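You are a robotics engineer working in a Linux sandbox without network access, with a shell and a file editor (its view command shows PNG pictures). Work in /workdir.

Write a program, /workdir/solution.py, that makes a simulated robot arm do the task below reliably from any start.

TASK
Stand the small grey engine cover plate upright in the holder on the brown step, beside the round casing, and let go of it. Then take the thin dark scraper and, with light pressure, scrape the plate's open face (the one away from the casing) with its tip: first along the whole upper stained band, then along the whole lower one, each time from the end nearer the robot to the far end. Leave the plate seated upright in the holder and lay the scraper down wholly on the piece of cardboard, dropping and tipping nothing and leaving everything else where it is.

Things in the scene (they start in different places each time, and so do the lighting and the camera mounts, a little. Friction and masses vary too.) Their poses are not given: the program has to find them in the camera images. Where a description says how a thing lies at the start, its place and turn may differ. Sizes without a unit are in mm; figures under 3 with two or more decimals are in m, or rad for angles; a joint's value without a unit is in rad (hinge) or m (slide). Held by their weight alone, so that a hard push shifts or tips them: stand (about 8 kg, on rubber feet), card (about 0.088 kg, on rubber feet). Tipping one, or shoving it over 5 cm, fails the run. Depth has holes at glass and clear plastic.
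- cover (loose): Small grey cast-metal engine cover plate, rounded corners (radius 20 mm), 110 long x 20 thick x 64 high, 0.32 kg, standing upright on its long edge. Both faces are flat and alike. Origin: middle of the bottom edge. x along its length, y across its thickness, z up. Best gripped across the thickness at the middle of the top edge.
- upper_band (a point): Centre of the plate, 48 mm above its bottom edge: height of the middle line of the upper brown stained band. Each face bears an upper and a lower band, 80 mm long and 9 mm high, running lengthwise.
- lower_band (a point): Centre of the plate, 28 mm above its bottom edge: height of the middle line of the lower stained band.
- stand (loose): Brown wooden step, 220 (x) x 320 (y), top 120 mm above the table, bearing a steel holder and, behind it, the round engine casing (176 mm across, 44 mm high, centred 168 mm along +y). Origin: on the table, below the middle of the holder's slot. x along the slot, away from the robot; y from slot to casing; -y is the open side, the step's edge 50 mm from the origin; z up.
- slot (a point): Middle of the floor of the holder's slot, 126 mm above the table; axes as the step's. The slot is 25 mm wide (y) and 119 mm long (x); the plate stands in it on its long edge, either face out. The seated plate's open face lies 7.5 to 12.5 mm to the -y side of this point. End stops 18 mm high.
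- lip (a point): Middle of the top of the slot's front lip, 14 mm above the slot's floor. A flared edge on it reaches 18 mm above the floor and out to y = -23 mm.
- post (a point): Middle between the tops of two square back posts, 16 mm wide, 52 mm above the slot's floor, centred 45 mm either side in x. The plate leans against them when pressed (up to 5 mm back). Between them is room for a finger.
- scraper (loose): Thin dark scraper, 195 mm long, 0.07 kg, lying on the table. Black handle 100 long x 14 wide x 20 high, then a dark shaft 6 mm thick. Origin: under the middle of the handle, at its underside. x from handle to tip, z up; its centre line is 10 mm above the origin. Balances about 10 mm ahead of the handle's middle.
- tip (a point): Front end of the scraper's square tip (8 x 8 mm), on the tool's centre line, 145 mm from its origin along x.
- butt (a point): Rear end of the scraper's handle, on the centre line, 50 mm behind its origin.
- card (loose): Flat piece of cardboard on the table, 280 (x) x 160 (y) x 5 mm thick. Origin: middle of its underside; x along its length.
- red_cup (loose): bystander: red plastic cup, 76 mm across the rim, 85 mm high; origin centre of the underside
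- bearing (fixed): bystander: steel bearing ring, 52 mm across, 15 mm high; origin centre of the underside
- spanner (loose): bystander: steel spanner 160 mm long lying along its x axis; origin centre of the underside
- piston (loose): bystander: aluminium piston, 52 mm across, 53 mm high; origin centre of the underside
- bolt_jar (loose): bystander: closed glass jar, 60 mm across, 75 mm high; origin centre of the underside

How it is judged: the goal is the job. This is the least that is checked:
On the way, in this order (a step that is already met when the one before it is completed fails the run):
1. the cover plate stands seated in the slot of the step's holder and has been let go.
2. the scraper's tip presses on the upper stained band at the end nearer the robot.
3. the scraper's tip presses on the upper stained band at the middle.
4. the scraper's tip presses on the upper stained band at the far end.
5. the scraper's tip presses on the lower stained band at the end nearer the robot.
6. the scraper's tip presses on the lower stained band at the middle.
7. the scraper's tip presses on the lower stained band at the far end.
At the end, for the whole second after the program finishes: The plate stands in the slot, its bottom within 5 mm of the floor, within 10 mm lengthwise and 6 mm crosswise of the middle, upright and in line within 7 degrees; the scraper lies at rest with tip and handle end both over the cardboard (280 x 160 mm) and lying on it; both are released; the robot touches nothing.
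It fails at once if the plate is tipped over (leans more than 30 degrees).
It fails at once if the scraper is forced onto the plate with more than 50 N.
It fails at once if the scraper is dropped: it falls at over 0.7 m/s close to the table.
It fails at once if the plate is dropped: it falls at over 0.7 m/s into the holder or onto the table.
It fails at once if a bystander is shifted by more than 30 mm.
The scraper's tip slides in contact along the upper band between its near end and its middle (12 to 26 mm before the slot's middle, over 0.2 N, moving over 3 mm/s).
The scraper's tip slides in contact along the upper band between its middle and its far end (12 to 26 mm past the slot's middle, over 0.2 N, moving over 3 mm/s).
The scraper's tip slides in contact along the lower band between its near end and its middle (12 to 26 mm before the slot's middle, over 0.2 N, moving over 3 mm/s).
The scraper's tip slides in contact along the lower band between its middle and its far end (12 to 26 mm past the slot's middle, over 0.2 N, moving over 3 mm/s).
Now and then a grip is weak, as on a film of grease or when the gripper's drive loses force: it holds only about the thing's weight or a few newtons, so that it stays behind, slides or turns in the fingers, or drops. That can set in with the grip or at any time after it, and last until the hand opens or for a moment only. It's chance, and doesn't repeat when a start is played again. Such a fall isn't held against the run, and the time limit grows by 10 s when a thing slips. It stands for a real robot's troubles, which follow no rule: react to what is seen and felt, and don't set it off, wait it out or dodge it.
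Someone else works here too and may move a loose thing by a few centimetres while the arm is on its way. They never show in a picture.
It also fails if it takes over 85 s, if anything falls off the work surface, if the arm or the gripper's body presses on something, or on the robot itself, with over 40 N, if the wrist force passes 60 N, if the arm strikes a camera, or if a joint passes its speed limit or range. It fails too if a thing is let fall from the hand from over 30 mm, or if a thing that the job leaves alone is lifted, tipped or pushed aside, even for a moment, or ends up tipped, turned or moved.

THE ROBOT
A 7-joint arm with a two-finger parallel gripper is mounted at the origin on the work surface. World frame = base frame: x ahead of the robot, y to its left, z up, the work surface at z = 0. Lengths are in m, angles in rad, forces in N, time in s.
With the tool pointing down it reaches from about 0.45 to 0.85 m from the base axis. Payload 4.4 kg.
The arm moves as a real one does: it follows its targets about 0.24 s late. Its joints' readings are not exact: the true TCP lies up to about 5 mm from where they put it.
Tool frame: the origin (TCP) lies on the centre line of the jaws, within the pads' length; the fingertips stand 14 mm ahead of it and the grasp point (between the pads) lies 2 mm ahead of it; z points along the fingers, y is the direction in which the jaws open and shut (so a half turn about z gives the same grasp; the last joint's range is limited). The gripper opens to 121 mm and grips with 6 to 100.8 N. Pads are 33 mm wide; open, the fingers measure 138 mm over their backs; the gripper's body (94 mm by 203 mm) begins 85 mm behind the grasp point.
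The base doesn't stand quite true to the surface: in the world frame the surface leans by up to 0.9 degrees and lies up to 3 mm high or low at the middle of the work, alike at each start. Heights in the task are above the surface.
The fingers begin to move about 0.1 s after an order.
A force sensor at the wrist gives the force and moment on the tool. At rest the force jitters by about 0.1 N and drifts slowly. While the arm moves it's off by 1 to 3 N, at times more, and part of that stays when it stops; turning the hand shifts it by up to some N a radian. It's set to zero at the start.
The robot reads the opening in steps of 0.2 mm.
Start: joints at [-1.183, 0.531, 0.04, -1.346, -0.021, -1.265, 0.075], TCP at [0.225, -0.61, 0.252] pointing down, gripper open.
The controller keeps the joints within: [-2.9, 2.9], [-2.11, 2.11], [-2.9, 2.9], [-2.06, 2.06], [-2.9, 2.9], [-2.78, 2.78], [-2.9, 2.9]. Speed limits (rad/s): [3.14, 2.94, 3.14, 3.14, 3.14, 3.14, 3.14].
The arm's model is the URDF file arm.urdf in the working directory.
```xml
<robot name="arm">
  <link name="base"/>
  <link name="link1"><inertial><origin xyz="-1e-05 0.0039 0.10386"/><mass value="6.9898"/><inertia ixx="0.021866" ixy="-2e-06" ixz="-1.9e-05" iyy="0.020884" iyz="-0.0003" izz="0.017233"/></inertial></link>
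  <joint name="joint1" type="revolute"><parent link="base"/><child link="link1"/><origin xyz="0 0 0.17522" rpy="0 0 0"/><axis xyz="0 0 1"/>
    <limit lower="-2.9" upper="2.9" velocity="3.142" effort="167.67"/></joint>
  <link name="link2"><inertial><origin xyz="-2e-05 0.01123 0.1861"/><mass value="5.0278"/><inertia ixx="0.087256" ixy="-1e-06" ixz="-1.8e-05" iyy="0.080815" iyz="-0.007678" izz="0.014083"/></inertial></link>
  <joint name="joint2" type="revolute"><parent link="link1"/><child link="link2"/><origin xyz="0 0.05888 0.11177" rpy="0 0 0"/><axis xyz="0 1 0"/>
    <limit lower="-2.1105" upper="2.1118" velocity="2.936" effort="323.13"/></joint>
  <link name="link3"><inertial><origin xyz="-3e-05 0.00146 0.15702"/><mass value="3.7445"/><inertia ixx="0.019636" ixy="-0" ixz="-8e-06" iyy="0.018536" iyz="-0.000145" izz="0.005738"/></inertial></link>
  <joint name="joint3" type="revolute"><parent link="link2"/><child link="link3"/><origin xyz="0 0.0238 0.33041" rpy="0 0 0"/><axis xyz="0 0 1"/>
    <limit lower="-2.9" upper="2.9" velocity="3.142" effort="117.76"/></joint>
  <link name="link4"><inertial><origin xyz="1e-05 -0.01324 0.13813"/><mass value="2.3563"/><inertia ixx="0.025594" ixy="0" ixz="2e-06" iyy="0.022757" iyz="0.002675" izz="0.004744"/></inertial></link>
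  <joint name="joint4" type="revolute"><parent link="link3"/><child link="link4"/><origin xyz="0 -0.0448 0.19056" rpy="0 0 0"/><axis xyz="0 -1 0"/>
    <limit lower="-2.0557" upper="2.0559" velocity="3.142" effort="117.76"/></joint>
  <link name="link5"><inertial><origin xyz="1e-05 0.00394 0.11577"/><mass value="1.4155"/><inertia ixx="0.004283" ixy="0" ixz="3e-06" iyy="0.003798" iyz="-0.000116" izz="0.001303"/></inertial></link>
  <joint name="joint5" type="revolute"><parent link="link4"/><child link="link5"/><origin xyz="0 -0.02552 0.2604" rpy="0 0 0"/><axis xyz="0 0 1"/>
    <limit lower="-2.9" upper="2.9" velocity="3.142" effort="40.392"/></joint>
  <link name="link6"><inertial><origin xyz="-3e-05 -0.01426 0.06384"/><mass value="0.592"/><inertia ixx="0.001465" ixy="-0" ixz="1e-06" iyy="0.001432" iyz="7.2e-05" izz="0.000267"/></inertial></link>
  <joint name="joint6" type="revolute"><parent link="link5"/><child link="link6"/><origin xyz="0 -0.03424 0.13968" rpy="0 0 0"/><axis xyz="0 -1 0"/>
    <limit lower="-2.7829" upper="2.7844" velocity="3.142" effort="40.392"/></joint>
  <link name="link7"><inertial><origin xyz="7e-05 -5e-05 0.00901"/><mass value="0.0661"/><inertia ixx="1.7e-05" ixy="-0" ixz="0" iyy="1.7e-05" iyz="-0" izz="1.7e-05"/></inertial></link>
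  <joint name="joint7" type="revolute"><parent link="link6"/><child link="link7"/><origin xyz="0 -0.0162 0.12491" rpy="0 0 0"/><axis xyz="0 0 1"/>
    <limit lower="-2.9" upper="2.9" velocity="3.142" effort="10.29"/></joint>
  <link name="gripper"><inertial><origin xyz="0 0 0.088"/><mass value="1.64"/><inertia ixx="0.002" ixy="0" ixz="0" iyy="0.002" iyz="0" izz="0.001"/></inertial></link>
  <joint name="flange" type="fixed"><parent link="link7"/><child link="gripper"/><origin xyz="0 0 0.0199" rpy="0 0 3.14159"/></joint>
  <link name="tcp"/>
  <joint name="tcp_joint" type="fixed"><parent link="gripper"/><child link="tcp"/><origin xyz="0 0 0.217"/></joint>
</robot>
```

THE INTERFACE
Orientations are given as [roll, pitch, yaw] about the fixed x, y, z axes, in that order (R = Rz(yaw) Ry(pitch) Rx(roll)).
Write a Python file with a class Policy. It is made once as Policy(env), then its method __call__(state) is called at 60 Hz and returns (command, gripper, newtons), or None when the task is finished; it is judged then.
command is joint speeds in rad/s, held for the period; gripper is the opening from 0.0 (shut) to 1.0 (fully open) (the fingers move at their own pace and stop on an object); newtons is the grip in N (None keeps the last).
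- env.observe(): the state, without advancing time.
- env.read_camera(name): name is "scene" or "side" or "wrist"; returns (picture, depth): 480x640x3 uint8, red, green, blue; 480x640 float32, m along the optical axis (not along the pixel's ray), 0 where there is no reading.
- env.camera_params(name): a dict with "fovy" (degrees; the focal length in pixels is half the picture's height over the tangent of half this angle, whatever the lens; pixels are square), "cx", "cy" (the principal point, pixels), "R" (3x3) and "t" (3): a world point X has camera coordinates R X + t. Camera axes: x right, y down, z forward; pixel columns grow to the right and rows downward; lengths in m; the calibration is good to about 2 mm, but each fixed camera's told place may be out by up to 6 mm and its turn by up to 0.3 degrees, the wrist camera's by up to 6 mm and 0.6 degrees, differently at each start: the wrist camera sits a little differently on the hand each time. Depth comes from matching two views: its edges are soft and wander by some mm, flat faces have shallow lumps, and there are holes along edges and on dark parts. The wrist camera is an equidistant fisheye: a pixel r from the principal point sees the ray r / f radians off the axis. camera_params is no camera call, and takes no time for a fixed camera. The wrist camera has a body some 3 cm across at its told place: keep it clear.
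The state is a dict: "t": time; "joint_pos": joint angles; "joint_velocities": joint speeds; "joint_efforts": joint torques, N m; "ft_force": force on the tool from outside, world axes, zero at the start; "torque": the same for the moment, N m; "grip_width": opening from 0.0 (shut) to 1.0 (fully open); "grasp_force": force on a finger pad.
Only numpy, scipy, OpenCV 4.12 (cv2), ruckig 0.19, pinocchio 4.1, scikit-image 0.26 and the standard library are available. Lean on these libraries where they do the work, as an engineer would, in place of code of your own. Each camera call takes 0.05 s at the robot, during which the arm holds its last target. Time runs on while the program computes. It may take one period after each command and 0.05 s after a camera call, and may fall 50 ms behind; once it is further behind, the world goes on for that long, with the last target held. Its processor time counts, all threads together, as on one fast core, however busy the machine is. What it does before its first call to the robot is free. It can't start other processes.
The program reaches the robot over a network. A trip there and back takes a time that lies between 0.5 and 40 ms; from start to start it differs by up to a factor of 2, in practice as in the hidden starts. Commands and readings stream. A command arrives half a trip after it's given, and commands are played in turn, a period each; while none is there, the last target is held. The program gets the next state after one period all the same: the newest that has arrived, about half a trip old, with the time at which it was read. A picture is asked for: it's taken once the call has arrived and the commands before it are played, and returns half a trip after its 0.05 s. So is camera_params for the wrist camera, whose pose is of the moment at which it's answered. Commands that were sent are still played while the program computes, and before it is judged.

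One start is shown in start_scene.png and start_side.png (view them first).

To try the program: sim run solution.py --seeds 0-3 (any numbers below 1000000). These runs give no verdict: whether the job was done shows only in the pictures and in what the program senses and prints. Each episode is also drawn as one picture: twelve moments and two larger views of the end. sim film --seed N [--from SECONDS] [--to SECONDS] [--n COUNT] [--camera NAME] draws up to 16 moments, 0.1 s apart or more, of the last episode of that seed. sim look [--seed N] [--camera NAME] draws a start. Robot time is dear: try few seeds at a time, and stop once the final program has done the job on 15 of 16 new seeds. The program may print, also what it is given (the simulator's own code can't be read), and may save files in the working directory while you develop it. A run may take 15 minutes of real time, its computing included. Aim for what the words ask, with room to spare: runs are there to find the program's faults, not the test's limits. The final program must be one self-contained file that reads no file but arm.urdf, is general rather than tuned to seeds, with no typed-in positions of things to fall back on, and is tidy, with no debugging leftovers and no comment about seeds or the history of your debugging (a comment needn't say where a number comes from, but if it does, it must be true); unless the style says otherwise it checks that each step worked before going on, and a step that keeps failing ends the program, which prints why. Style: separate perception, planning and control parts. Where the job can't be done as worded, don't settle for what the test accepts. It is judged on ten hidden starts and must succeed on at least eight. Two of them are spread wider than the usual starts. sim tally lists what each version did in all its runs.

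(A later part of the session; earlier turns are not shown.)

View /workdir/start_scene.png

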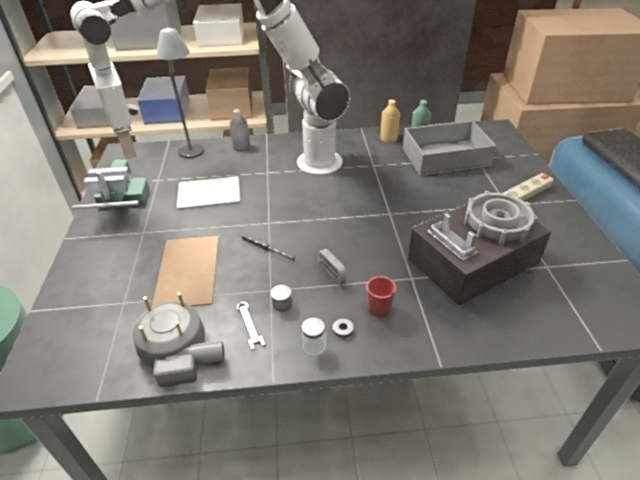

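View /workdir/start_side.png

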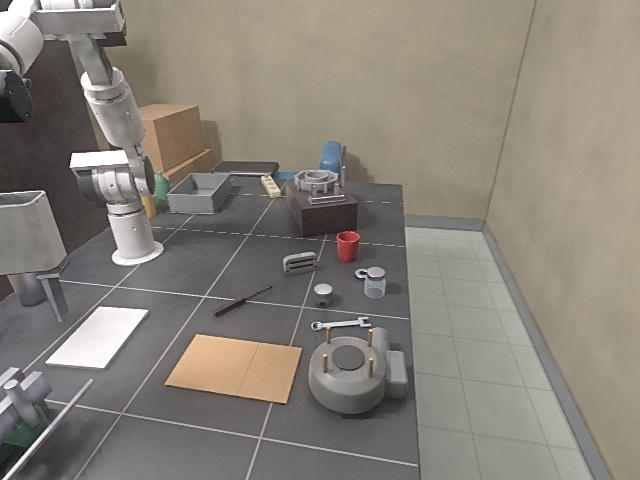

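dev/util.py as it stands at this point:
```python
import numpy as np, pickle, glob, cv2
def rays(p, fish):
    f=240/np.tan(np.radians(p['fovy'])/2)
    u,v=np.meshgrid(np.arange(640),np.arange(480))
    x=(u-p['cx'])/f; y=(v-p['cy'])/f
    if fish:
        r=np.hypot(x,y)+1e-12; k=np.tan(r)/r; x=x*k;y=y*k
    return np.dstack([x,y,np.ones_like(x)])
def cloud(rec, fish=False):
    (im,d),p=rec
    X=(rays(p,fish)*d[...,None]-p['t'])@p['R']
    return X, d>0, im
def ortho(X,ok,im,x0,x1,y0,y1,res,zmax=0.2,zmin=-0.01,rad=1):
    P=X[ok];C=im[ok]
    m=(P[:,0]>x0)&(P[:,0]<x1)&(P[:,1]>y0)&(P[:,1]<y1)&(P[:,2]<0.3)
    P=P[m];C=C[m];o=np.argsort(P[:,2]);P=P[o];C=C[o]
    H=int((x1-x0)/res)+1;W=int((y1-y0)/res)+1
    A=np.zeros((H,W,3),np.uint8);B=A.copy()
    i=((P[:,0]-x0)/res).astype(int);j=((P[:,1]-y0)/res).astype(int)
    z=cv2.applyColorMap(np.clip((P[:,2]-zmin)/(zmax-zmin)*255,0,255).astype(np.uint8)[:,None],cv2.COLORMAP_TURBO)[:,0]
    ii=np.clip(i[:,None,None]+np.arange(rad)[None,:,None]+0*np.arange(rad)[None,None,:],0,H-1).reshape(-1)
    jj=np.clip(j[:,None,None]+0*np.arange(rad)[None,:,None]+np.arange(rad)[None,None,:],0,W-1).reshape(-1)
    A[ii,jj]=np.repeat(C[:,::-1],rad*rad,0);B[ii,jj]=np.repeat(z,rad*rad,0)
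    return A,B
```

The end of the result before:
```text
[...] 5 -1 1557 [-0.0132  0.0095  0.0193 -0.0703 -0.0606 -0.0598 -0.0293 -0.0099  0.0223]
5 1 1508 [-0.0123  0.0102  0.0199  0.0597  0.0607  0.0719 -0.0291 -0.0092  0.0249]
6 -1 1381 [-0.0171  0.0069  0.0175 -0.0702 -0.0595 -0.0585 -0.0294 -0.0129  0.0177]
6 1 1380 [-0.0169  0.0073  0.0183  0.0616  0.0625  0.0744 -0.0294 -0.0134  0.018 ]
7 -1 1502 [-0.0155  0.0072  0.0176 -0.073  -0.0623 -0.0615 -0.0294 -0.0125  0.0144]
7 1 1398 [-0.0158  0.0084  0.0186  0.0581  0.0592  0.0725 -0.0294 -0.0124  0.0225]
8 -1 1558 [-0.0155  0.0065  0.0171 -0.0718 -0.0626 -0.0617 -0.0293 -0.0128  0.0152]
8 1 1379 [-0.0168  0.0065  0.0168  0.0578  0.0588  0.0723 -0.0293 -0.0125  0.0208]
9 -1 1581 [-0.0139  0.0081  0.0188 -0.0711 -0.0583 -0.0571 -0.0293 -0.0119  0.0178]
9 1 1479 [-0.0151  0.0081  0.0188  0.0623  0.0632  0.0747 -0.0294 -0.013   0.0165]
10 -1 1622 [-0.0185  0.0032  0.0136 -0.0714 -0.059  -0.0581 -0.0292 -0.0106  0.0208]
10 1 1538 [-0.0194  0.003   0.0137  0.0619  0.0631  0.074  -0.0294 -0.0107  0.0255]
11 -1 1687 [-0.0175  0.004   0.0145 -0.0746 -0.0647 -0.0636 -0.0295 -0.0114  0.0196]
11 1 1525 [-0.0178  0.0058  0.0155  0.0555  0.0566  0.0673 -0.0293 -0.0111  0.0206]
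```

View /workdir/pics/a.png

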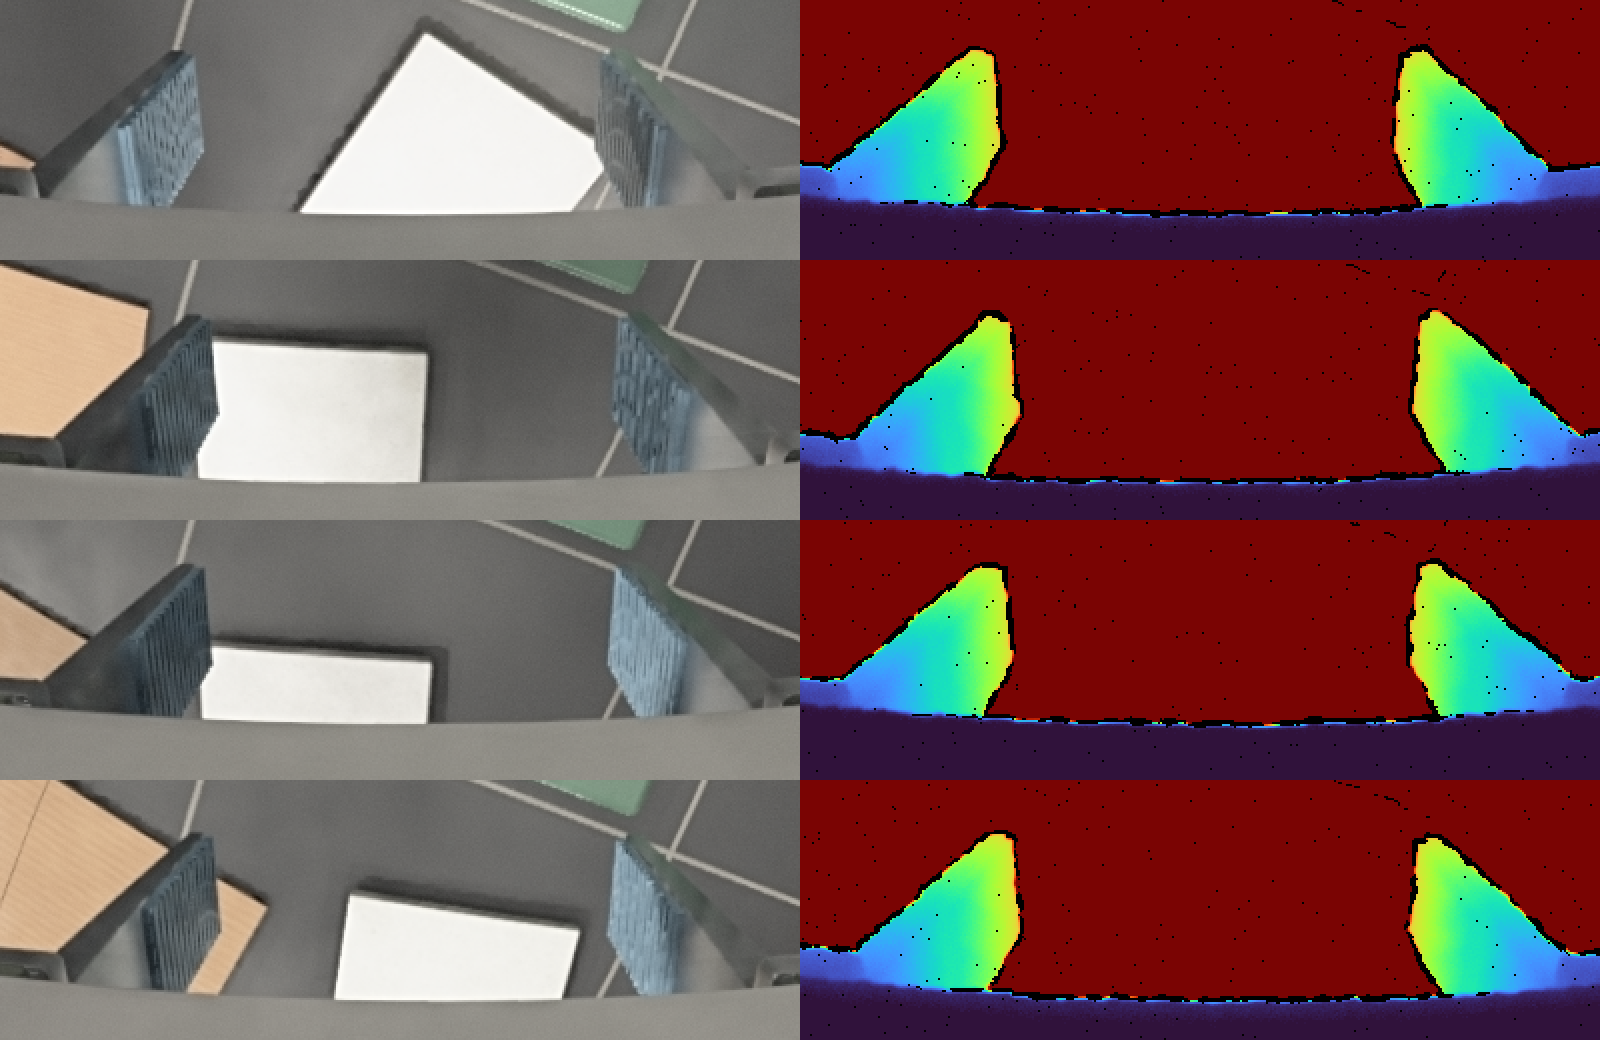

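```bash
cd /workdir/dev; cat > v3.py <<'E'
from util import *
np.set_printoptions(precision=4,suppress=True,linewidth=150)
fs=sorted(glob.glob('../data/start_*'))
def plane(X,ok):
    P=X[::3,::3][ok[::3,::3]]
    P=P[(P[:,0]>0.2)&(P[:,0]<0.9)&(abs(P[:,1])<0.6)&(abs(P[:,2])<0.03)]
    A=np.c_[P[:,:2]-[.55,0],np.ones(len(P))];k=np.ones(len(P),bool)
    for tol in(.008,.004,.003,.003):
        c=np.linalg.lstsq(A[k],P[k,2],rcond=None)[0];k=abs(A@c-P[:,2])<tol
    return c,np.std((A@c-P[:,2])[k])
def sl(rec,H,z,c):
    (im,d),p=rec;f=240/np.tan(np.radians(p['fovy'])/2)
    x,y=np.meshgrid(np.arange(.25,.9,.002),np.arange(-.5,.45,.002),indexing='ij')
    Q=np.dstack([x,y,z+c[0]*(x-.55)+c[1]*y+c[2]])@p['R'].T+p['t']
    u=(Q[...,0]/Q[...,2]*f+p['cx']).astype('f4');v=(Q[...,1]/Q[...,2]*f+p['cy']).astype('f4')
    return cv2.remap(im,u,v,1)[...,::-1],cv2.remap(H.astype('f4'),u,v,0)
rows=[]
for k,f in enumerate(fs):
    d=pickle.load(open(f,'rb'));r=[]
    for cam in('scene','side'):
        X,ok,im=cloud(d[cam]);c,s=plane(X,ok);print(k,cam,c,s)
        H=X[...,2]-(c[0]*(X[...,0]-.55)+c[1]*X[...,1]+c[2]);H[~ok]=np.nan
        A,B=sl(d[cam],H,.015,c)
        z=cv2.applyColorMap(np.clip(np.nan_to_num((B+.003)/.03)*255,0,255).astype(np.uint8),cv2.COLORMAP_TURBO);z[np.isnan(B)]=255
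        r+=[A,z] if cam=='scene' else [z]
    if k in(1,5,6,10): rows.append(np.hstack(r))
cv2.imwrite('../pics/a.png',np.vstack(rows))
E
python3 v3.py
```

View /workdir/pics/a.png

```text
0 scene [-0.0019  0.0098 -0.0024] 0.0016204671516309198
0 side [-0.0069  0.0067  0.0003] 0.0014574465819631398
1 scene [-0.0088  0.0098  0.0126] 0.001593782498260278
1 side [-0.0075  0.0094  0.0021] 0.0014774845095336243
2 scene [-0.0031  0.0041  0.0021] 0.0015911395233512225
2 side [-0.003   0.0018 -0.0029] 0.0014365624407875082
3 scene [-0.0047  0.0123  0.0009] 0.0016241046910460825
3 side [ 0.0003  0.0085 -0.0017] 0.001491505425529174
4 scene [-0.0064  0.0039  0.0036] 0.0015923460261948862
4 side [-0.0021  0.0095  0.0052] 0.0014844927944791724
5 scene [-0.005   0.0075  0.0079] 0.0016061072044713767
5 side [-0.0057  0.0111 -0.0003] 0.0014802089739932311
6 scene [-0.0021  0.0065  0.0012] 0.0015925607334003732
6 side [ 0.0007  0.0063 -0.0017] 0.001438883217060058
7 scene [-0.0085  0.0078  0.0042] 0.0015838554825061968
7 side [-0.0035  0.0075  0.0039] 0.0014529708700763094
8 scene [-0.0006  0.0017 -0.0022] 0.001612498819828049
8 side [-0.0071  0.0034 -0.0005] 0.0015175661209597233
9 scene [-0.0022  0.0102 -0.0015] 0.0016275491431865176
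9 side [-0.006   0.0108  0.0015] 0.0014716662559604036
10 scene [-0.0068  0.0053 -0.0017] 0.0015883784652253538
10 side [-0.0051  0.0086  0.0088] 0.0014806158659891248
11 scene [ 0.0005  0.0079 -0.0005] 0.0016232366527938794
11 side [-0.0056  0.0101  0.0059] 0.0014839220798409157
```

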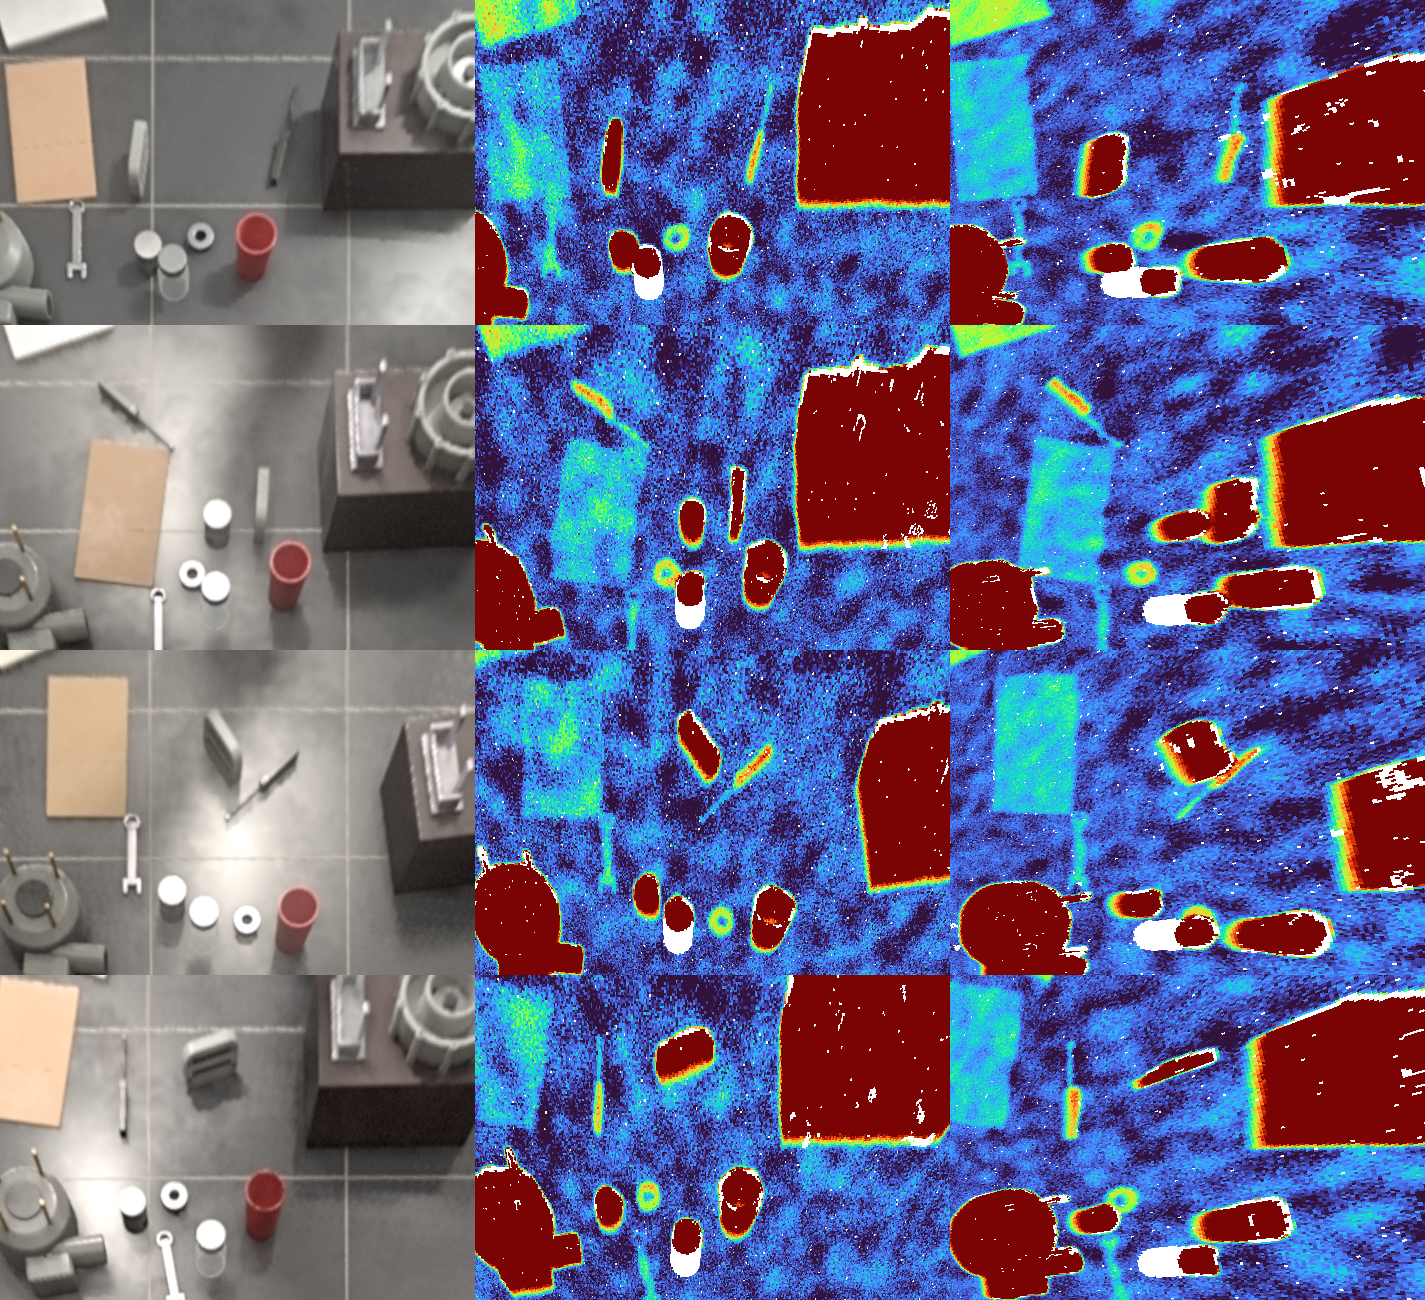

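```bash
cd /workdir/dev; cat > k1.py <<'E'
import numpy as np, pinocchio as pin
np.set_printoptions(precision=3,suppress=True,linewidth=150)
m=pin.buildModelFromUrdf('../arm.urdf');d=m.createData();fid=m.getFrameId('tcp')
def ik(p,yaw,q3,q):
    q=q.copy();q[2]=q3
    T=pin.SE3(pin.rpy.rpyToMatrix(np.pi,0,yaw),np.array(p));fr=[0,1,3,4,5,6]
    for i in range(100):
        pin.framesForwardKinematics(m,d,q);e=pin.log6(d.oMf[fid].actInv(T)).vector
        J=pin.computeFrameJacobian(m,d,q,fid)[:,fr]
        dq=np.linalg.solve(J.T@J+1e-4*np.eye(6),J.T@e);q[fr]+=dq*min(1,.3/abs(dq).max())
    return q
q0=np.array([0,.5,0,-1.35,0,-1.26,0])
for r in(.42,.46,.5,.6,.75):
  for z in(.01,.16,.3):
    print(r,z,ik([r,0,z],0,0,q0),ik([r,0,z],0,.5,q0))
E
python3 k1.py
cat > p1.py <<'E'
from util import *
import time
np.set_printoptions(precision=3,suppress=True,linewidth=150)
class View:
    def __init__(s,rec):
        (s.im,d),s.p=rec;X,ok,_=cloud(rec)
        P=X[::3,::3][ok[::3,::3]]
        P=P[(P[:,0]>0.2)&(P[:,0]<0.9)&(abs(P[:,1])<0.6)&(abs(P[:,2])<0.03)]
        A=np.c_[P[:,:2],np.ones(len(P))];k=np.ones(len(P),bool)
        for tol in(.008,.004,.003,.003):
            c=np.linalg.lstsq(A[k],P[k,2],rcond=None)[0];k=abs(A@c-P[:,2])<tol
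        s.c=c;s.H=(X[...,2]-(c[0]*X[...,0]+c[1]*X[...,1]+c[2])).astype('f4');s.H[~ok]=np.nan
    def sl(s,x,y,z):
        p=s.p;c=s.c;f=240/np.tan(np.radians(p['fovy'])/2)
        Q=np.dstack([x,y,z+c[0]*x+c[1]*y+c[2]])@p['R'].T+p['t']
        u=(Q[...,0]/Q[...,2]*f+p['cx']).astype('f4');v=(Q[...,1]/Q[...,2]*f+p['cy']).astype('f4')
        return cv2.remap(s.im,u,v,1),cv2.remap(s.H,u,v,0,borderValue=np.nan)
def box(x,y,x0,x1,y0,y1): return (x>=x0)&(x<=x1)&(y>=y0)&(y<=y1)
def band(h,a,b,s): return np.nan_to_num(np.clip(np.minimum(h-a,b-h)/s+.5,0,1))
def match(layers,res,yaws,rad):
    n=int(rad/res);gx,gy=np.meshgrid(np.arange(-n,n+1)*res,np.arange(-n,n+1)*res,indexing='ij');S=[]
    for a in yaws:
        x=np.cos(a)*gx+np.sin(a)*gy;y=-np.sin(a)*gx+np.cos(a)*gy;s=0
        for E,fn in layers:
            K=sum(w*m/m.sum() for w,m in fn(x,y)).astype('f4')
            s=s+cv2.filter2D(E.astype('f4'),-1,K,borderType=cv2.BORDER_CONSTANT)
        S.append(s)
    return np.array(S)
def best(S,X,Y,yaws):
    k,i,j=np.unravel_index(S.argmax(),S.shape);M=S.max(0);far=np.hypot(X-X[i,j],Y-Y[i,j])>.13
    return np.array([X[i,j],Y[i,j],np.hypot(X[i,j],Y[i,j]),np.degrees(yaws[k]),S.max(),M[far].max()])
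res=.004
X,Y=np.meshgrid(np.arange(.15,1.0,res),np.arange(-.7,.8,res),indexing='ij')
for f in sorted(glob.glob('../data/start_*')):
    d=pickle.load(open(f,'rb'));t=time.time()
    V=[View(d[c]) for c in('scene','side')]
    print(f[-10:])
    for nm,vs in(('sc',V[:1]),('both',V)):
        ev=lambda z,a,b,s:np.mean([band(v.sl(X,Y,z)[1],a,b,s) for v in vs],0)
        yaws=np.radians(np.arange(0,180,7.5))
        S=match([(ev(.058,.047,.072,.006),lambda x,y:[(1,box(x,y,-.046,.046,-.008,.008)),(-1,box(x,y,-.046,.046,-.04,.04)&(abs(y)>.022)),(-.3,box(x,y,-.085,.085,-.012,.012)&(abs(x)>.066))])],res,yaws,.09)
        a=best(S,X,Y,yaws)
        yaws=np.radians(np.arange(0,360,7.5))
        S=match([(ev(.016,.010,.028,.008),lambda x,y:[(1,box(x,y,-.048,.048,-.006,.006)),(-1,box(x,y,-.048,.048,-.032,.032)&(abs(y)>.018)),(-.3,box(x,y,-.09,-.06,-.01,.01))]),
                 (ev(.01,.005,.017,.008),lambda x,y:[(.5,box(x,y,.06,.14,-.004,.004)),(-.5,box(x,y,.06,.14,-.024,.024)&(abs(y)>.012))])],res,yaws,.15)
        b=best(S,X,Y,yaws)
        yaws=np.radians(np.arange(-90,90,4))
        S=match([(ev(.12,.11,.185,.008),lambda x,y:[(1,box(x,y,-.11,.11,-.05,.27)),(-1,box(x,y,-.13,.13,-.07,.29)&~box(x,y,-.11,.11,-.05,.27))]),
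                 (ev(.155,.14,.175,.008),lambda x,y:[(.5,np.hypot(x,y-.168)<.088)])],res,yaws,.32)
        c=best(S,X,Y,yaws)
        print(' ',nm,a,b,c)
    print(time.time()-t)
E
python3 p1.py
```

```text
0.42 0.01 [ 0.091  0.521  0.    -2.212 -0.    -0.409  0.091] [-0.309  0.469  0.5   -2.358 -0.555 -0.423  0.659]
0.42 0.16 [ 0.091  0.241  0.    -2.075 -0.    -0.826  0.091] [-0.332  0.174  0.5   -2.17  -0.114 -0.822  0.239]
0.42 0.3 [ 0.091  0.087  0.    -1.853 -0.    -1.202  0.091] [-0.381  0.01   0.5   -1.935 -0.005 -1.198  0.121]
0.46 0.01 [ 0.083  0.56   0.    -2.11  -0.    -0.471  0.083] [-0.307  0.511  0.5   -2.253 -0.522 -0.489  0.608]
0.46 0.16 [ 0.083  0.305  0.    -1.981 -0.    -0.856  0.083] [-0.324  0.241  0.5   -2.081 -0.153 -0.854  0.265]
0.46 0.3 [ 0.083  0.161  0.    -1.766 -0.    -1.215  0.083] [-0.358  0.089  0.5   -1.853 -0.046 -1.21   0.156]
0.5 0.01 [ 0.076  0.602  0.    -2.006 -0.    -0.533  0.076] [-0.303  0.555  0.5   -2.147 -0.501 -0.554  0.567]
0.5 0.16 [ 0.076  0.368  0.    -1.882 -0.    -0.892  0.076] [-0.315  0.308  0.5   -1.987 -0.188 -0.891  0.284]
0.5 0.3 [ 0.076  0.234  0.    -1.673 -0.    -1.235  0.076] [-0.337  0.167  0.5   -1.765 -0.085 -1.231  0.185]
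0.6 0.01 [ 0.064  0.718  0.    -1.729 -0.    -0.694  0.064] [-0.284  0.674  0.5   -1.868 -0.472 -0.719  0.486]
0.6 0.16 [ 0.064  0.526  0.    -1.613 -0.    -1.002  0.064] [-0.285  0.473  0.5   -1.728 -0.261 -1.008  0.31 ]
0.6 0.3 [ 0.064  0.419  0.    -1.408 -0.    -1.315  0.064] [-0.285  0.359  0.5   -1.512 -0.175 -1.315  0.233]
0.75 0.01 [ 0.051  0.933  0.    -1.237 -0.    -0.972  0.051] [-0.225  0.887  0.5   -1.376 -0.459 -0.994  0.371]
0.75 0.16 [ 0.051  0.792  0.    -1.112 -0.    -1.237  0.051] [-0.212  0.739  0.5   -1.239 -0.348 -1.247  0.286]
0.75 0.3 [ 0.051  0.734  0.    -0.866 -0.    -1.541  0.051] [-0.181  0.673  0.5   -0.99  -0.304 -1.542  0.231]
260618.pkl
  sc [  0.49   -0.036   0.491 105.      0.979   0.873] [ 0.602 -0.072  0.606 60.     1.243  1.232] [ 0.646  0.22   0.682 30.     1.2    0.84 ]
  both [  0.49   -0.04    0.492 105.      0.974   0.779] [ 0.602 -0.072  0.606 60.     1.214  1.186] [ 0.646  0.212  0.68  30.     1.101  0.783]
11.072812795639038
261630.pkl
  sc [  0.59   -0.22    0.63  172.5     1.      0.892] [  0.658   0.412   0.776 270.      1.312   1.282] [0.562 0.192 0.594 2.    1.198 0.923]
  both [  0.59   -0.224   0.631 172.5     0.983   0.718] [  0.566   0.056   0.569 165.      1.127   0.978] [0.558 0.188 0.589 2.    1.148 0.818]
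10.50088357925415
290898.pkl
  sc [ 0.534 -0.092  0.542 15.     0.96   0.868] [  0.442   0.512   0.676 285.      1.287   1.249] [ 0.418  0.264  0.494 18.     1.128  0.899]
  both [ 0.526 -0.096  0.535  7.5    0.966  0.704] [  0.506   0.084   0.513 255.      0.96    0.946] [ 0.41   0.256  0.483 14.     1.104  0.796]
10.621237754821777
290951.pkl
  sc [  0.51   -0.072   0.515 142.5     1.      0.867] [  0.55   -0.028   0.551 330.      1.263   1.193] [0.51  0.272 0.578 2.    1.162 0.919]
  both [  0.51   -0.072   0.515 135.      1.      0.672] [  0.55   -0.028   0.551 330.      1.122   0.914] [0.506 0.268 0.573 2.    1.157 0.846]
10.460787534713745
292297.pkl
  sc [ 0.53  -0.144  0.549 67.5    1.     0.937] [ 0.434  0.064  0.439 52.5    1.115  1.063] [ 0.586  0.364  0.69  10.     1.172  0.864]
  both [ 0.526 -0.144  0.545 67.5    0.99   0.934] [  0.166   0.508   0.534 262.5     1.103   1.06 ] [ 0.586  0.36   0.688 10.     1.145  0.791]
10.26163387298584
292401.pkl
  sc [  0.638   0.02    0.638 172.5     0.881   0.869] [ 0.686  0.204  0.716 90.     1.24   1.223] [0.59  0.188 0.619 2.    1.194 0.918]
  both [  0.634   0.016   0.634 172.5     0.844   0.651] [ 0.394 -0.268  0.477 52.5    1.09   0.886] [0.59  0.184 0.618 2.    1.148 0.823]
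10.273627996444702
298571.pkl
  sc [ 0.474 -0.056  0.477 37.5    0.978  0.831] [ 0.718  0.344  0.796 97.5    1.245  1.083] [0.618 0.32  0.696 6.    1.159 0.885]
  both [ 0.47  -0.056  0.473 37.5    0.925  0.662] [  0.486   0.06    0.49  315.      0.997   0.72 ] [0.618 0.32  0.696 6.    1.136 0.82 ]
11.004969596862793
299853.pkl
  sc [ 0.63   0.056  0.632 30.     0.999  0.872] [  0.642   0.552   0.847 277.5     1.237   1.22 ] [0.57  0.316 0.652 6.    1.184 0.884]
  both [ 0.626  0.052  0.628 30.     0.918  0.657] [  0.506  -0.096   0.515 315.      1.266   1.026] [0.566 0.312 0.646 6.    1.107 0.789]
10.657914638519287
301416.pkl
  sc [ 0.538 -0.256  0.596  7.5    0.919  0.861] [  0.154   0.584   0.604 270.      1.341   1.08 ] [ 0.59   0.3    0.662 18.     1.161  0.887]
  both [ 0.522 -0.26   0.583  7.5    0.878  0.817] [  0.154   0.584   0.604 270.      1.166   1.061] [ 0.582  0.296  0.653 18.     1.096  0.778]
10.974362134933472
301967.pkl
  sc [ 0.474 -0.108  0.486 30.     0.995  0.841] [  0.45    0.032   0.451 322.5     1.232   1.189] [ 0.514  0.296  0.593 22.     1.152  0.905]
  both [ 0.466 -0.116  0.48  30.     0.948  0.73 ] [  0.578   0.28    0.642 202.5     1.18    1.141] [ 0.51   0.288  0.586 22.     1.099  0.794]
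11.486486673355103
305529.pkl
  sc [  0.442  -0.084   0.45  112.5     0.999   0.893] [ 0.578  0.164  0.601 90.     1.23   1.171] [ 0.478  0.16   0.504 -2.     1.191  0.949]
  both [  0.45   -0.092   0.459 112.5     0.897   0.804] [  0.522  -0.256   0.581 180.      1.091   0.945] [0.49  0.156 0.514 2.    1.103 0.846]
11.230557203292847
305782.pkl
  sc [ 0.506  0.04   0.508 90.     0.975  0.838] [  0.29    0.756   0.81  300.      1.207   1.157] [0.646 0.228 0.685 2.    1.173 0.885]
  both [ 0.502  0.036  0.503 90.     0.982  0.656] [ 0.462 -0.14   0.483 30.     1.123  0.953] [0.646 0.224 0.684 6.    1.134 0.81 ]
11.69940996170044
```

```bash
cd /workdir/dev; cat >> k1.py <<'E'
print()
for q3 in np.arange(-1.8,1.3,.3): print(round(q3,1),ik([.44,0,.01],0,q3,q0),ik([.55,0,.01],0,q3,q0))
E
python3 k1.py | tail -12
cat > p2.py <<'E'
exec(open('p1.py').read().split('def box')[0])
res=.004
xs=np.arange(.1,1.1,res);ys=np.arange(-.8,.9,res)
X,Y=np.meshgrid(xs,ys,indexing='ij')
def rect(x0,x1,y0,y1,nx,ny): return np.array([(x,y) for x in np.linspace(x0,x1,nx) for y in np.linspace(y0,y1,ny)])
def band(a,b,s): return lambda h,c:np.nan_to_num(np.clip(np.minimum(h-a,b-h)/s+.5,0,1),nan=.3)
def tan(h,c):
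    c=c.astype('f4');r,g,b=c[...,0],c[...,1],c[...,2]
    return ((r>1.12*b+6)&(g>b)&(g>.55*r)&(r>80)&~(abs(h)>.02)).astype('f4')
def ring(cx,cy,r,n): a=np.arange(n)*2*np.pi/n;return np.c_[cx+r*np.cos(a),cy+r*np.sin(a)]
PL=dict(yaws=np.arange(0,180,7.5),step=1,layers=[(.06,band(.05,.072,.008),[rect(-.004,.004,0,0,2,1),rect(-.044,-.01,-.004,.004,5,2),rect(.01,.044,-.004,.004,5,2)]),
  (.06,band(-1,.048,.008),[rect(-.045,.045,.03,.03,7,1),rect(-.045,.045,-.03,-.03,7,1),rect(.075,.075,-.008,.008,1,3),rect(-.075,-.075,-.008,.008,1,3)])])
SC=dict(yaws=np.arange(0,360,6),step=1,layers=[(.017,band(.011,.028,.008),[rect(-.004,.004,0,0,2,1),rect(-.042,-.01,-.002,.002,5,2),rect(.01,.042,-.002,.002,5,2)]),
  (.017,band(-1,.009,.008),[rect(-.045,.045,.022,.022,9,1),rect(-.045,.045,-.022,-.022,9,1),rect(-.07,-.07,-.008,.008,1,3)]),
  (.011,band(.004,.018,.008),[rect(.065,.135,0,0,10,1)]),
  (.011,band(-1,.007,.008),[rect(.065,.135,.016,.016,6,1),rect(.065,.135,-.016,-.016,6,1)])])
ST=dict(yaws=np.arange(-90,90,4),step=3,layers=[(.12,band(.108,.19,.008),[rect(-.01,.01,0,0,2,1),rect(-.1,.1,-.04,-.04,6,1),rect(-.1,-.1,-.04,.26,1,6),rect(.1,.1,-.04,.26,1,6),rect(-.1,.1,.26,.26,6,1)]),
  (.12,band(-1,.112,.008),[rect(-.1,.1,-.068,-.068,6,1),rect(.128,.128,-.04,.26,1,6),rect(-.128,-.128,-.04,.05,1,3)]),
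  (.16,band(.14,.18,.008),[ring(0,.168,.08,12)])])
CA=dict(yaws=np.arange(0,180,5),step=2,layers=[(.005,tan,[rect(-.01,.01,0,0,2,1),rect(-.13,.13,-.072,-.072,8,1),rect(-.13,.13,.072,.072,8,1),rect(-.132,-.132,-.07,.07,1,5),rect(.132,.132,-.07,.07,1,5)]),
  (.005,lambda h,c:1-tan(h,c),[rect(-.13,.13,-.09,-.09,8,1),rect(-.13,.13,.09,.09,8,1),rect(-.15,-.15,-.07,.07,1,5),rect(.15,.15,-.07,.07,1,5)])])
def search(v,T):
    Es=[]
    for z,fn,_ in T['layers']:
        c,h=v.sl(X,Y,z);Es.append(fn(h,c).astype('f4'))
    st=T['step'];m=np.zeros(X.shape,bool);m[::st,::st]=True
    r=np.hypot(X,Y)
    cand=np.flatnonzero(m&(Es[0]>.6)&(r>.3)&(r<.95)&(X>.2))
    yaws=np.radians(T['yaws']);S=np.zeros((len(cand),len(yaws)));n=0
    c,s=np.cos(yaws)[:,None],np.sin(yaws)[:,None]
    for E,(_,_,ps) in zip(Es,T['layers']):
        for p in ps:
            off=np.rint((c*p[:,0]-s*p[:,1])/res).astype(int)*X.shape[1]+np.rint((s*p[:,0]+c*p[:,1])/res).astype(int)
            S+=np.log(.02+E.take(cand[:,None,None]+off,mode='clip').mean(2));n+=1
    S=np.exp(S/3-n*np.log(1.02)/3)
    i,k=np.unravel_index(S.argmax(),S.shape);x,y=X.flat[cand],Y.flat[cand]
    far=np.hypot(x-x[i],y-y[i])>.07
    return np.array([x[i],y[i],np.degrees(yaws[k]),S.max(),S[far].max() if far.any() else 0])
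for f in sorted(glob.glob('../data/start_*')):
    d=pickle.load(open(f,'rb'));t=time.time()
    V=[View(d[c]) for c in('scene','side')]
    for v in V: print(*[search(v,T) for T in(PL,SC,ST,CA)])
    print(time.time()-t)
E
OMP_NUM_THREADS=1 python3 p2.py
```

```text

-1.8 [ 0.613  1.745 -1.8   -1.912  1.663 -1.843 -1.266] [ 0.554  1.717 -1.8   -1.623  1.709 -1.805 -1.035]
-1.5 [ 0.701  1.464 -1.5   -1.902  1.492 -1.469 -1.193] [ 0.619  1.485 -1.5   -1.614  1.488 -1.497 -0.989]
-1.2 [ 0.703  1.172 -1.2   -1.91   1.283 -1.111 -1.063] [ 0.618  1.245 -1.2   -1.624  1.242 -1.203 -0.883]
-0.9 [ 0.625  0.926 -0.9   -1.94   1.025 -0.822 -0.865] [ 0.552  1.031 -0.9   -1.657  0.964 -0.958 -0.715]
-0.6 [ 0.485  0.745 -0.6   -1.994  0.716 -0.623 -0.597] [ 0.431  0.862 -0.6   -1.711  0.656 -0.779 -0.489]
-0.3 [ 0.302  0.621 -0.3   -2.071  0.367 -0.5   -0.27 ] [ 0.266  0.739 -0.3   -1.785  0.328 -0.667 -0.22 ]
0.0 [ 0.087  0.54   0.    -2.161 -0.    -0.44   0.087] [ 0.069  0.658  0.    -1.871 -0.    -0.613  0.069]
0.3 [-0.149  0.497  0.3   -2.252 -0.342 -0.433  0.43 ] [-0.147  0.618  0.3   -1.957 -0.303 -0.61   0.351]
0.6 [-0.387  0.491  0.6   -2.329 -0.622 -0.475  0.723] [-0.369  0.618  0.6   -2.034 -0.565 -0.657  0.605]
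0.9 [-0.613  0.526  0.9   -2.389 -0.826 -0.565  0.957] [-0.581  0.666  0.9   -2.097 -0.782 -0.757  0.826]
1.2 [-0.811  0.617  1.2   -2.432 -0.966 -0.714  1.145] [-0.765  0.779  1.2   -2.143 -0.958 -0.928  1.011]
[  0.488  -0.032 105.      1.      0.669] [ 0.604 -0.072 60.     0.883  0.346] [ 0.64  0.22 26.    1.    0.43] [ 0.444 -0.304  5.     0.418  0.204]
[  0.492  -0.052 105.      0.995   0.481] [ 0.608 -0.072 60.     0.89   0.363] [ 0.64   0.196 26.     0.901  0.445] [ 0.436 -0.304  0.     0.957  0.159]
0.6885511875152588
[  0.596  -0.224 172.5     0.999   0.642] [  0.564   0.06  168.      0.867   0.329] [ 0.556  0.196 -2.     0.941  0.34 ] [ 0.5   -0.4    5.     0.553  0.211]
[ 0.592 -0.228  0.     1.     0.486] [  0.564   0.056 168.      0.737   0.346] [ 0.556  0.184 -2.     0.78   0.446] [ 0.5   -0.408  5.     1.     0.215]
0.46978116035461426
[ 0.532 -0.092 15.     0.959  0.621] [  0.504   0.076 252.      0.835   0.355] [ 0.412  0.268 18.     0.942  0.441] [  0.548  -0.368 170.      0.687   0.225]
[ 0.524 -0.096 15.     0.966  0.525] [ 0.5    0.06  78.     0.574  0.346] [ 0.412  0.256 18.     0.77   0.424] [  0.548  -0.368 170.      0.93    0.21 ]
0.3465135097503662
[  0.508  -0.076 135.      1.      0.692] [  0.552  -0.028 330.      0.885   0.377] [0.508 0.268 2.    0.876 0.348] [  0.436  -0.408 175.      0.418   0.204]
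[  0.504  -0.08  135.      1.      0.526] [  0.564  -0.036 330.      0.515   0.345] [0.508 0.256 2.    0.816 0.445] [  0.436  -0.416 170.      0.847   0.159]
0.4508039951324463
[ 0.532 -0.14  60.     0.991  0.621] [ 0.44   0.064 60.     0.774  0.336] [ 0.592  0.364 10.     0.937  0.447] [  0.532  -0.44  170.      0.574   0.191]
[ 0.524 -0.152 67.5    1.     0.515] [ 0.436  0.068 54.     0.746  0.345] [ 0.58   0.352 10.     0.707  0.404] [  0.54   -0.44  170.      1.      0.241]
0.521531343460083
[0.632 0.02  0.    0.951 0.67 ] [ 0.396 -0.264 48.     0.888  0.35 ] [0.592 0.184 2.    0.863 0.385] [  0.62   -0.256 170.      0.798   0.3  ]
[0.632 0.012 0.    0.997 0.522] [ 0.396 -0.26  48.     0.835  0.366] [0.592 0.172 2.    0.828 0.44 ] [  0.612  -0.256 170.      0.727   0.245]
0.5453150272369385
[ 0.476 -0.06  37.5    1.     0.648] [  0.48    0.064 312.      0.778   0.389] [ 0.628  0.316 10.     0.908  0.414] [  0.436  -0.328 175.      0.469   0.218]
[ 0.472 -0.048 37.5    0.986  0.531] [  0.48    0.076 312.      0.729   0.338] [0.616 0.316 6.    0.725 0.368] [ 0.428 -0.32   0.     0.858  0.159]
0.5227921009063721
[ 0.632  0.06  30.     1.     0.709] [  0.508  -0.104 318.      0.886   0.301] [0.568 0.316 6.    0.981 0.365] [ 0.46  -0.392  0.     0.422  0.255]
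[ 0.62   0.044 37.5    0.974  0.53 ] [  0.504  -0.092 312.      0.948   0.31 ] [0.556 0.292 2.    0.673 0.429] [ 0.468 -0.4   10.     0.957  0.166]
0.5222821235656738
[ 0.52  -0.26   7.5    0.935  0.638] [ 0.5   -0.108 96.     0.767  0.312] [ 0.592  0.304 18.     0.917  0.434] [  0.396  -0.464 175.      0.629   0.225]
[ 0.52  -0.268  7.5    1.     0.565] [ 0.492 -0.12  96.     0.881  0.337] [ 0.58   0.28  18.     0.847  0.399] [  0.388  -0.464 170.      0.847   0.148]
0.5180506706237793
[ 0.468 -0.112 30.     1.     0.573] [  0.46    0.028 318.      0.87    0.359] [ 0.508  0.292 22.     0.96   0.408] [ 0.5   -0.448 10.     0.847  0.183]
[ 0.464 -0.12  30.     0.953  0.644] [  0.448   0.028 324.      0.807   0.317] [ 0.508  0.268 22.     0.861  0.421] [ 0.516 -0.448 10.     1.     0.238]
0.5224967002868652
[  0.444  -0.084 112.5     0.983   0.61 ] [  0.52   -0.252 180.      0.843   0.325] [ 0.472  0.16  -2.     0.888  0.332] [  0.396  -0.448 165.      0.454   0.212]
[  0.456  -0.096 105.      0.99    0.536] [  0.532  -0.256 180.      0.876   0.312] [ 0.484  0.136 -2.     0.903  0.423] [  0.404  -0.44  170.      0.771   0.193]
0.5089647769927979
[ 0.504  0.04  90.     1.     0.703] [ 0.464 -0.136 24.     0.875  0.332] [0.64  0.232 2.    0.902 0.348] [ 0.596 -0.376 10.     0.508  0.327]
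[ 0.496  0.032 97.5    1.     0.503] [ 0.456 -0.144 30.     0.891  0.341] [0.64  0.22  6.    0.907 0.413] [ 0.596 -0.376 10.     0.89   0.215]
0.5267834663391113
```

```bash
cd /workdir/dev; cat > survey.py <<'E'
import numpy as np, pinocchio as pin, pickle, time, sys, os
from ruckig import Ruckig, InputParameter, Trajectory, Synchronization
sys.path.insert(0,'/workdir/dev')
src=open('/workdir/dev/p2.py').read().split('for f in sorted')[0].replace("'p1.py'","'/workdir/dev/p1.py'")
exec(src)
m=pin.buildModelFromUrdf('arm.urdf');dd=m.createData();fid=m.getFrameId('tcp')
def ik(p,yaw,q3=0):
    az=np.arctan2(p[1],p[0]);q=np.array([az,.5,q3,-1.5,0,-1.1,-((yaw-az+np.pi)%(2*np.pi)-np.pi)])
    T=pin.SE3(pin.rpy.rpyToMatrix(np.pi,0,yaw),np.array(p));fr=[0,1,3,4,5,6]
    for i in range(50):
        pin.framesForwardKinematics(m,dd,q);e=pin.log6(dd.oMf[fid].actInv(T)).vector
        J=pin.computeFrameJacobian(m,dd,q,fid)[:,fr]
        dq=np.linalg.solve(J.T@J+1e-4*np.eye(6),J.T@e);q[fr]+=dq*min(1,.3/(1e-9+abs(dq).max()))
    return q
class Policy:
    def __init__(s,env):
        s.env=env;s.g=s.run();s.q=env.observe()['joint_pos'].copy();s.log=[];s.D={};s.w=1.
    def __call__(s,st):
        s.st=st;s.log.append((st,s.q.copy()))
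        v=next(s.g,None)
        if v is None:
            s.D['log']=s.log;pickle.dump(s.D,open('data/survey_%d.pkl'%int(time.time()*1000),'wb'));return None
        s.q+=v/60;return v,s.w,None
    def go(s,q):
        i=InputParameter(7);i.current_position=list(s.q);i.target_position=list(q);i.max_velocity=[1.2]*6+[2.2];i.max_acceleration=[2.5]*6+[5];i.max_jerk=[12]*6+[25];i.synchronization=Synchronization.Phase
        T=Trajectory(7);Ruckig(7).calculate(i,T)
        for t in np.arange(1/60,T.duration+1/60,1/60): yield (np.array(T.at_time(t)[0])-s.q)*60
        for _ in range(45): yield np.zeros(7)
    def snap(s,n,c='wrist'):
        s.D[n]=(s.env.read_camera(c),s.env.camera_params(c));s.D[n+'_st']=s.env.observe()
    def run(s):
        for c in('scene','side','wrist'): s.snap(c,c)
        v=View(s.D['scene']);pl,sc,st=[search(v,T) for T in(PL,SC,ST)];print(pl,sc,st)
        w=lambda a:(np.radians(a)+np.pi/2)%np.pi-np.pi/2
        yield from s.go(ik([pl[0],pl[1],.25],w(pl[2])))
        s.w=.5
        yield from s.go(ik([pl[0],pl[1],.12],w(pl[2]),-.3));s.snap('plate')
        yield from s.go(ik([sc[0],sc[1],.12],np.radians(sc[2]),-.3));s.snap('scraper')
        yield from s.go(ik([sc[0],sc[1],.28],np.radians(st[2])))
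        yield from s.go(ik([st[0],st[1],.25],np.radians(st[2])));s.snap('stand')
        a=np.radians(st[2]+90)
        yield from s.go(ik([st[0]-.16*np.cos(a),st[1]-.16*np.sin(a),.22],a));s.snap('stand2')
E
cd ..; sim run dev/survey.py --seeds 1,4 2>&1 | tail -20; ls data pics
```

```text
seed 1: ran (14.24 s, 0.13 s of it while the program computed)
  peaks (forces smoothed over 0.04 s; joint_speed as a share of its limit): {'wrist_N': 2.49, 'joint_speed': 0.7}
  printed:
    [  0.488  -0.032 105.      1.      0.669] [ 0.604 -0.072 60.     0.883  0.346] [ 0.64  0.22 26.    1.    0.43]
seed 4: ran (14.27 s, 0.1 s of it while the program computed)
  peaks (forces smoothed over 0.04 s; joint_speed as a share of its limit): {'wrist_N': 2.56, 'joint_speed': 0.68}
  printed:
    [0.632 0.02  0.    0.951 0.67 ] [ 0.396 -0.264 48.     0.888  0.35 ] [0.592 0.184 2.    0.863 0.385]
seed 1 drawn, picture: /workdir/pics/film_14_1.png
seed 4 drawn, picture: /workdir/pics/film_14_4.png
2 run
data:
start_1799215260618.pkl
start_1799215261630.pkl
start_1799215290898.pkl
start_1799215290951.pkl
start_1799215292297.pkl
start_1799215292401.pkl
start_1799215298571.pkl
start_1799215299853.pkl
start_1799215301416.pkl
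start_1799215301967.pkl
start_1799215305529.pkl
start_1799215305782.pkl
survey_1799215778268.pkl
survey_1799215778587.pkl

pics:
a.png
b.png
film_14_1.png
film_14_4.png
look_1.png
look_2.png
look_3.png
look_4.png
```

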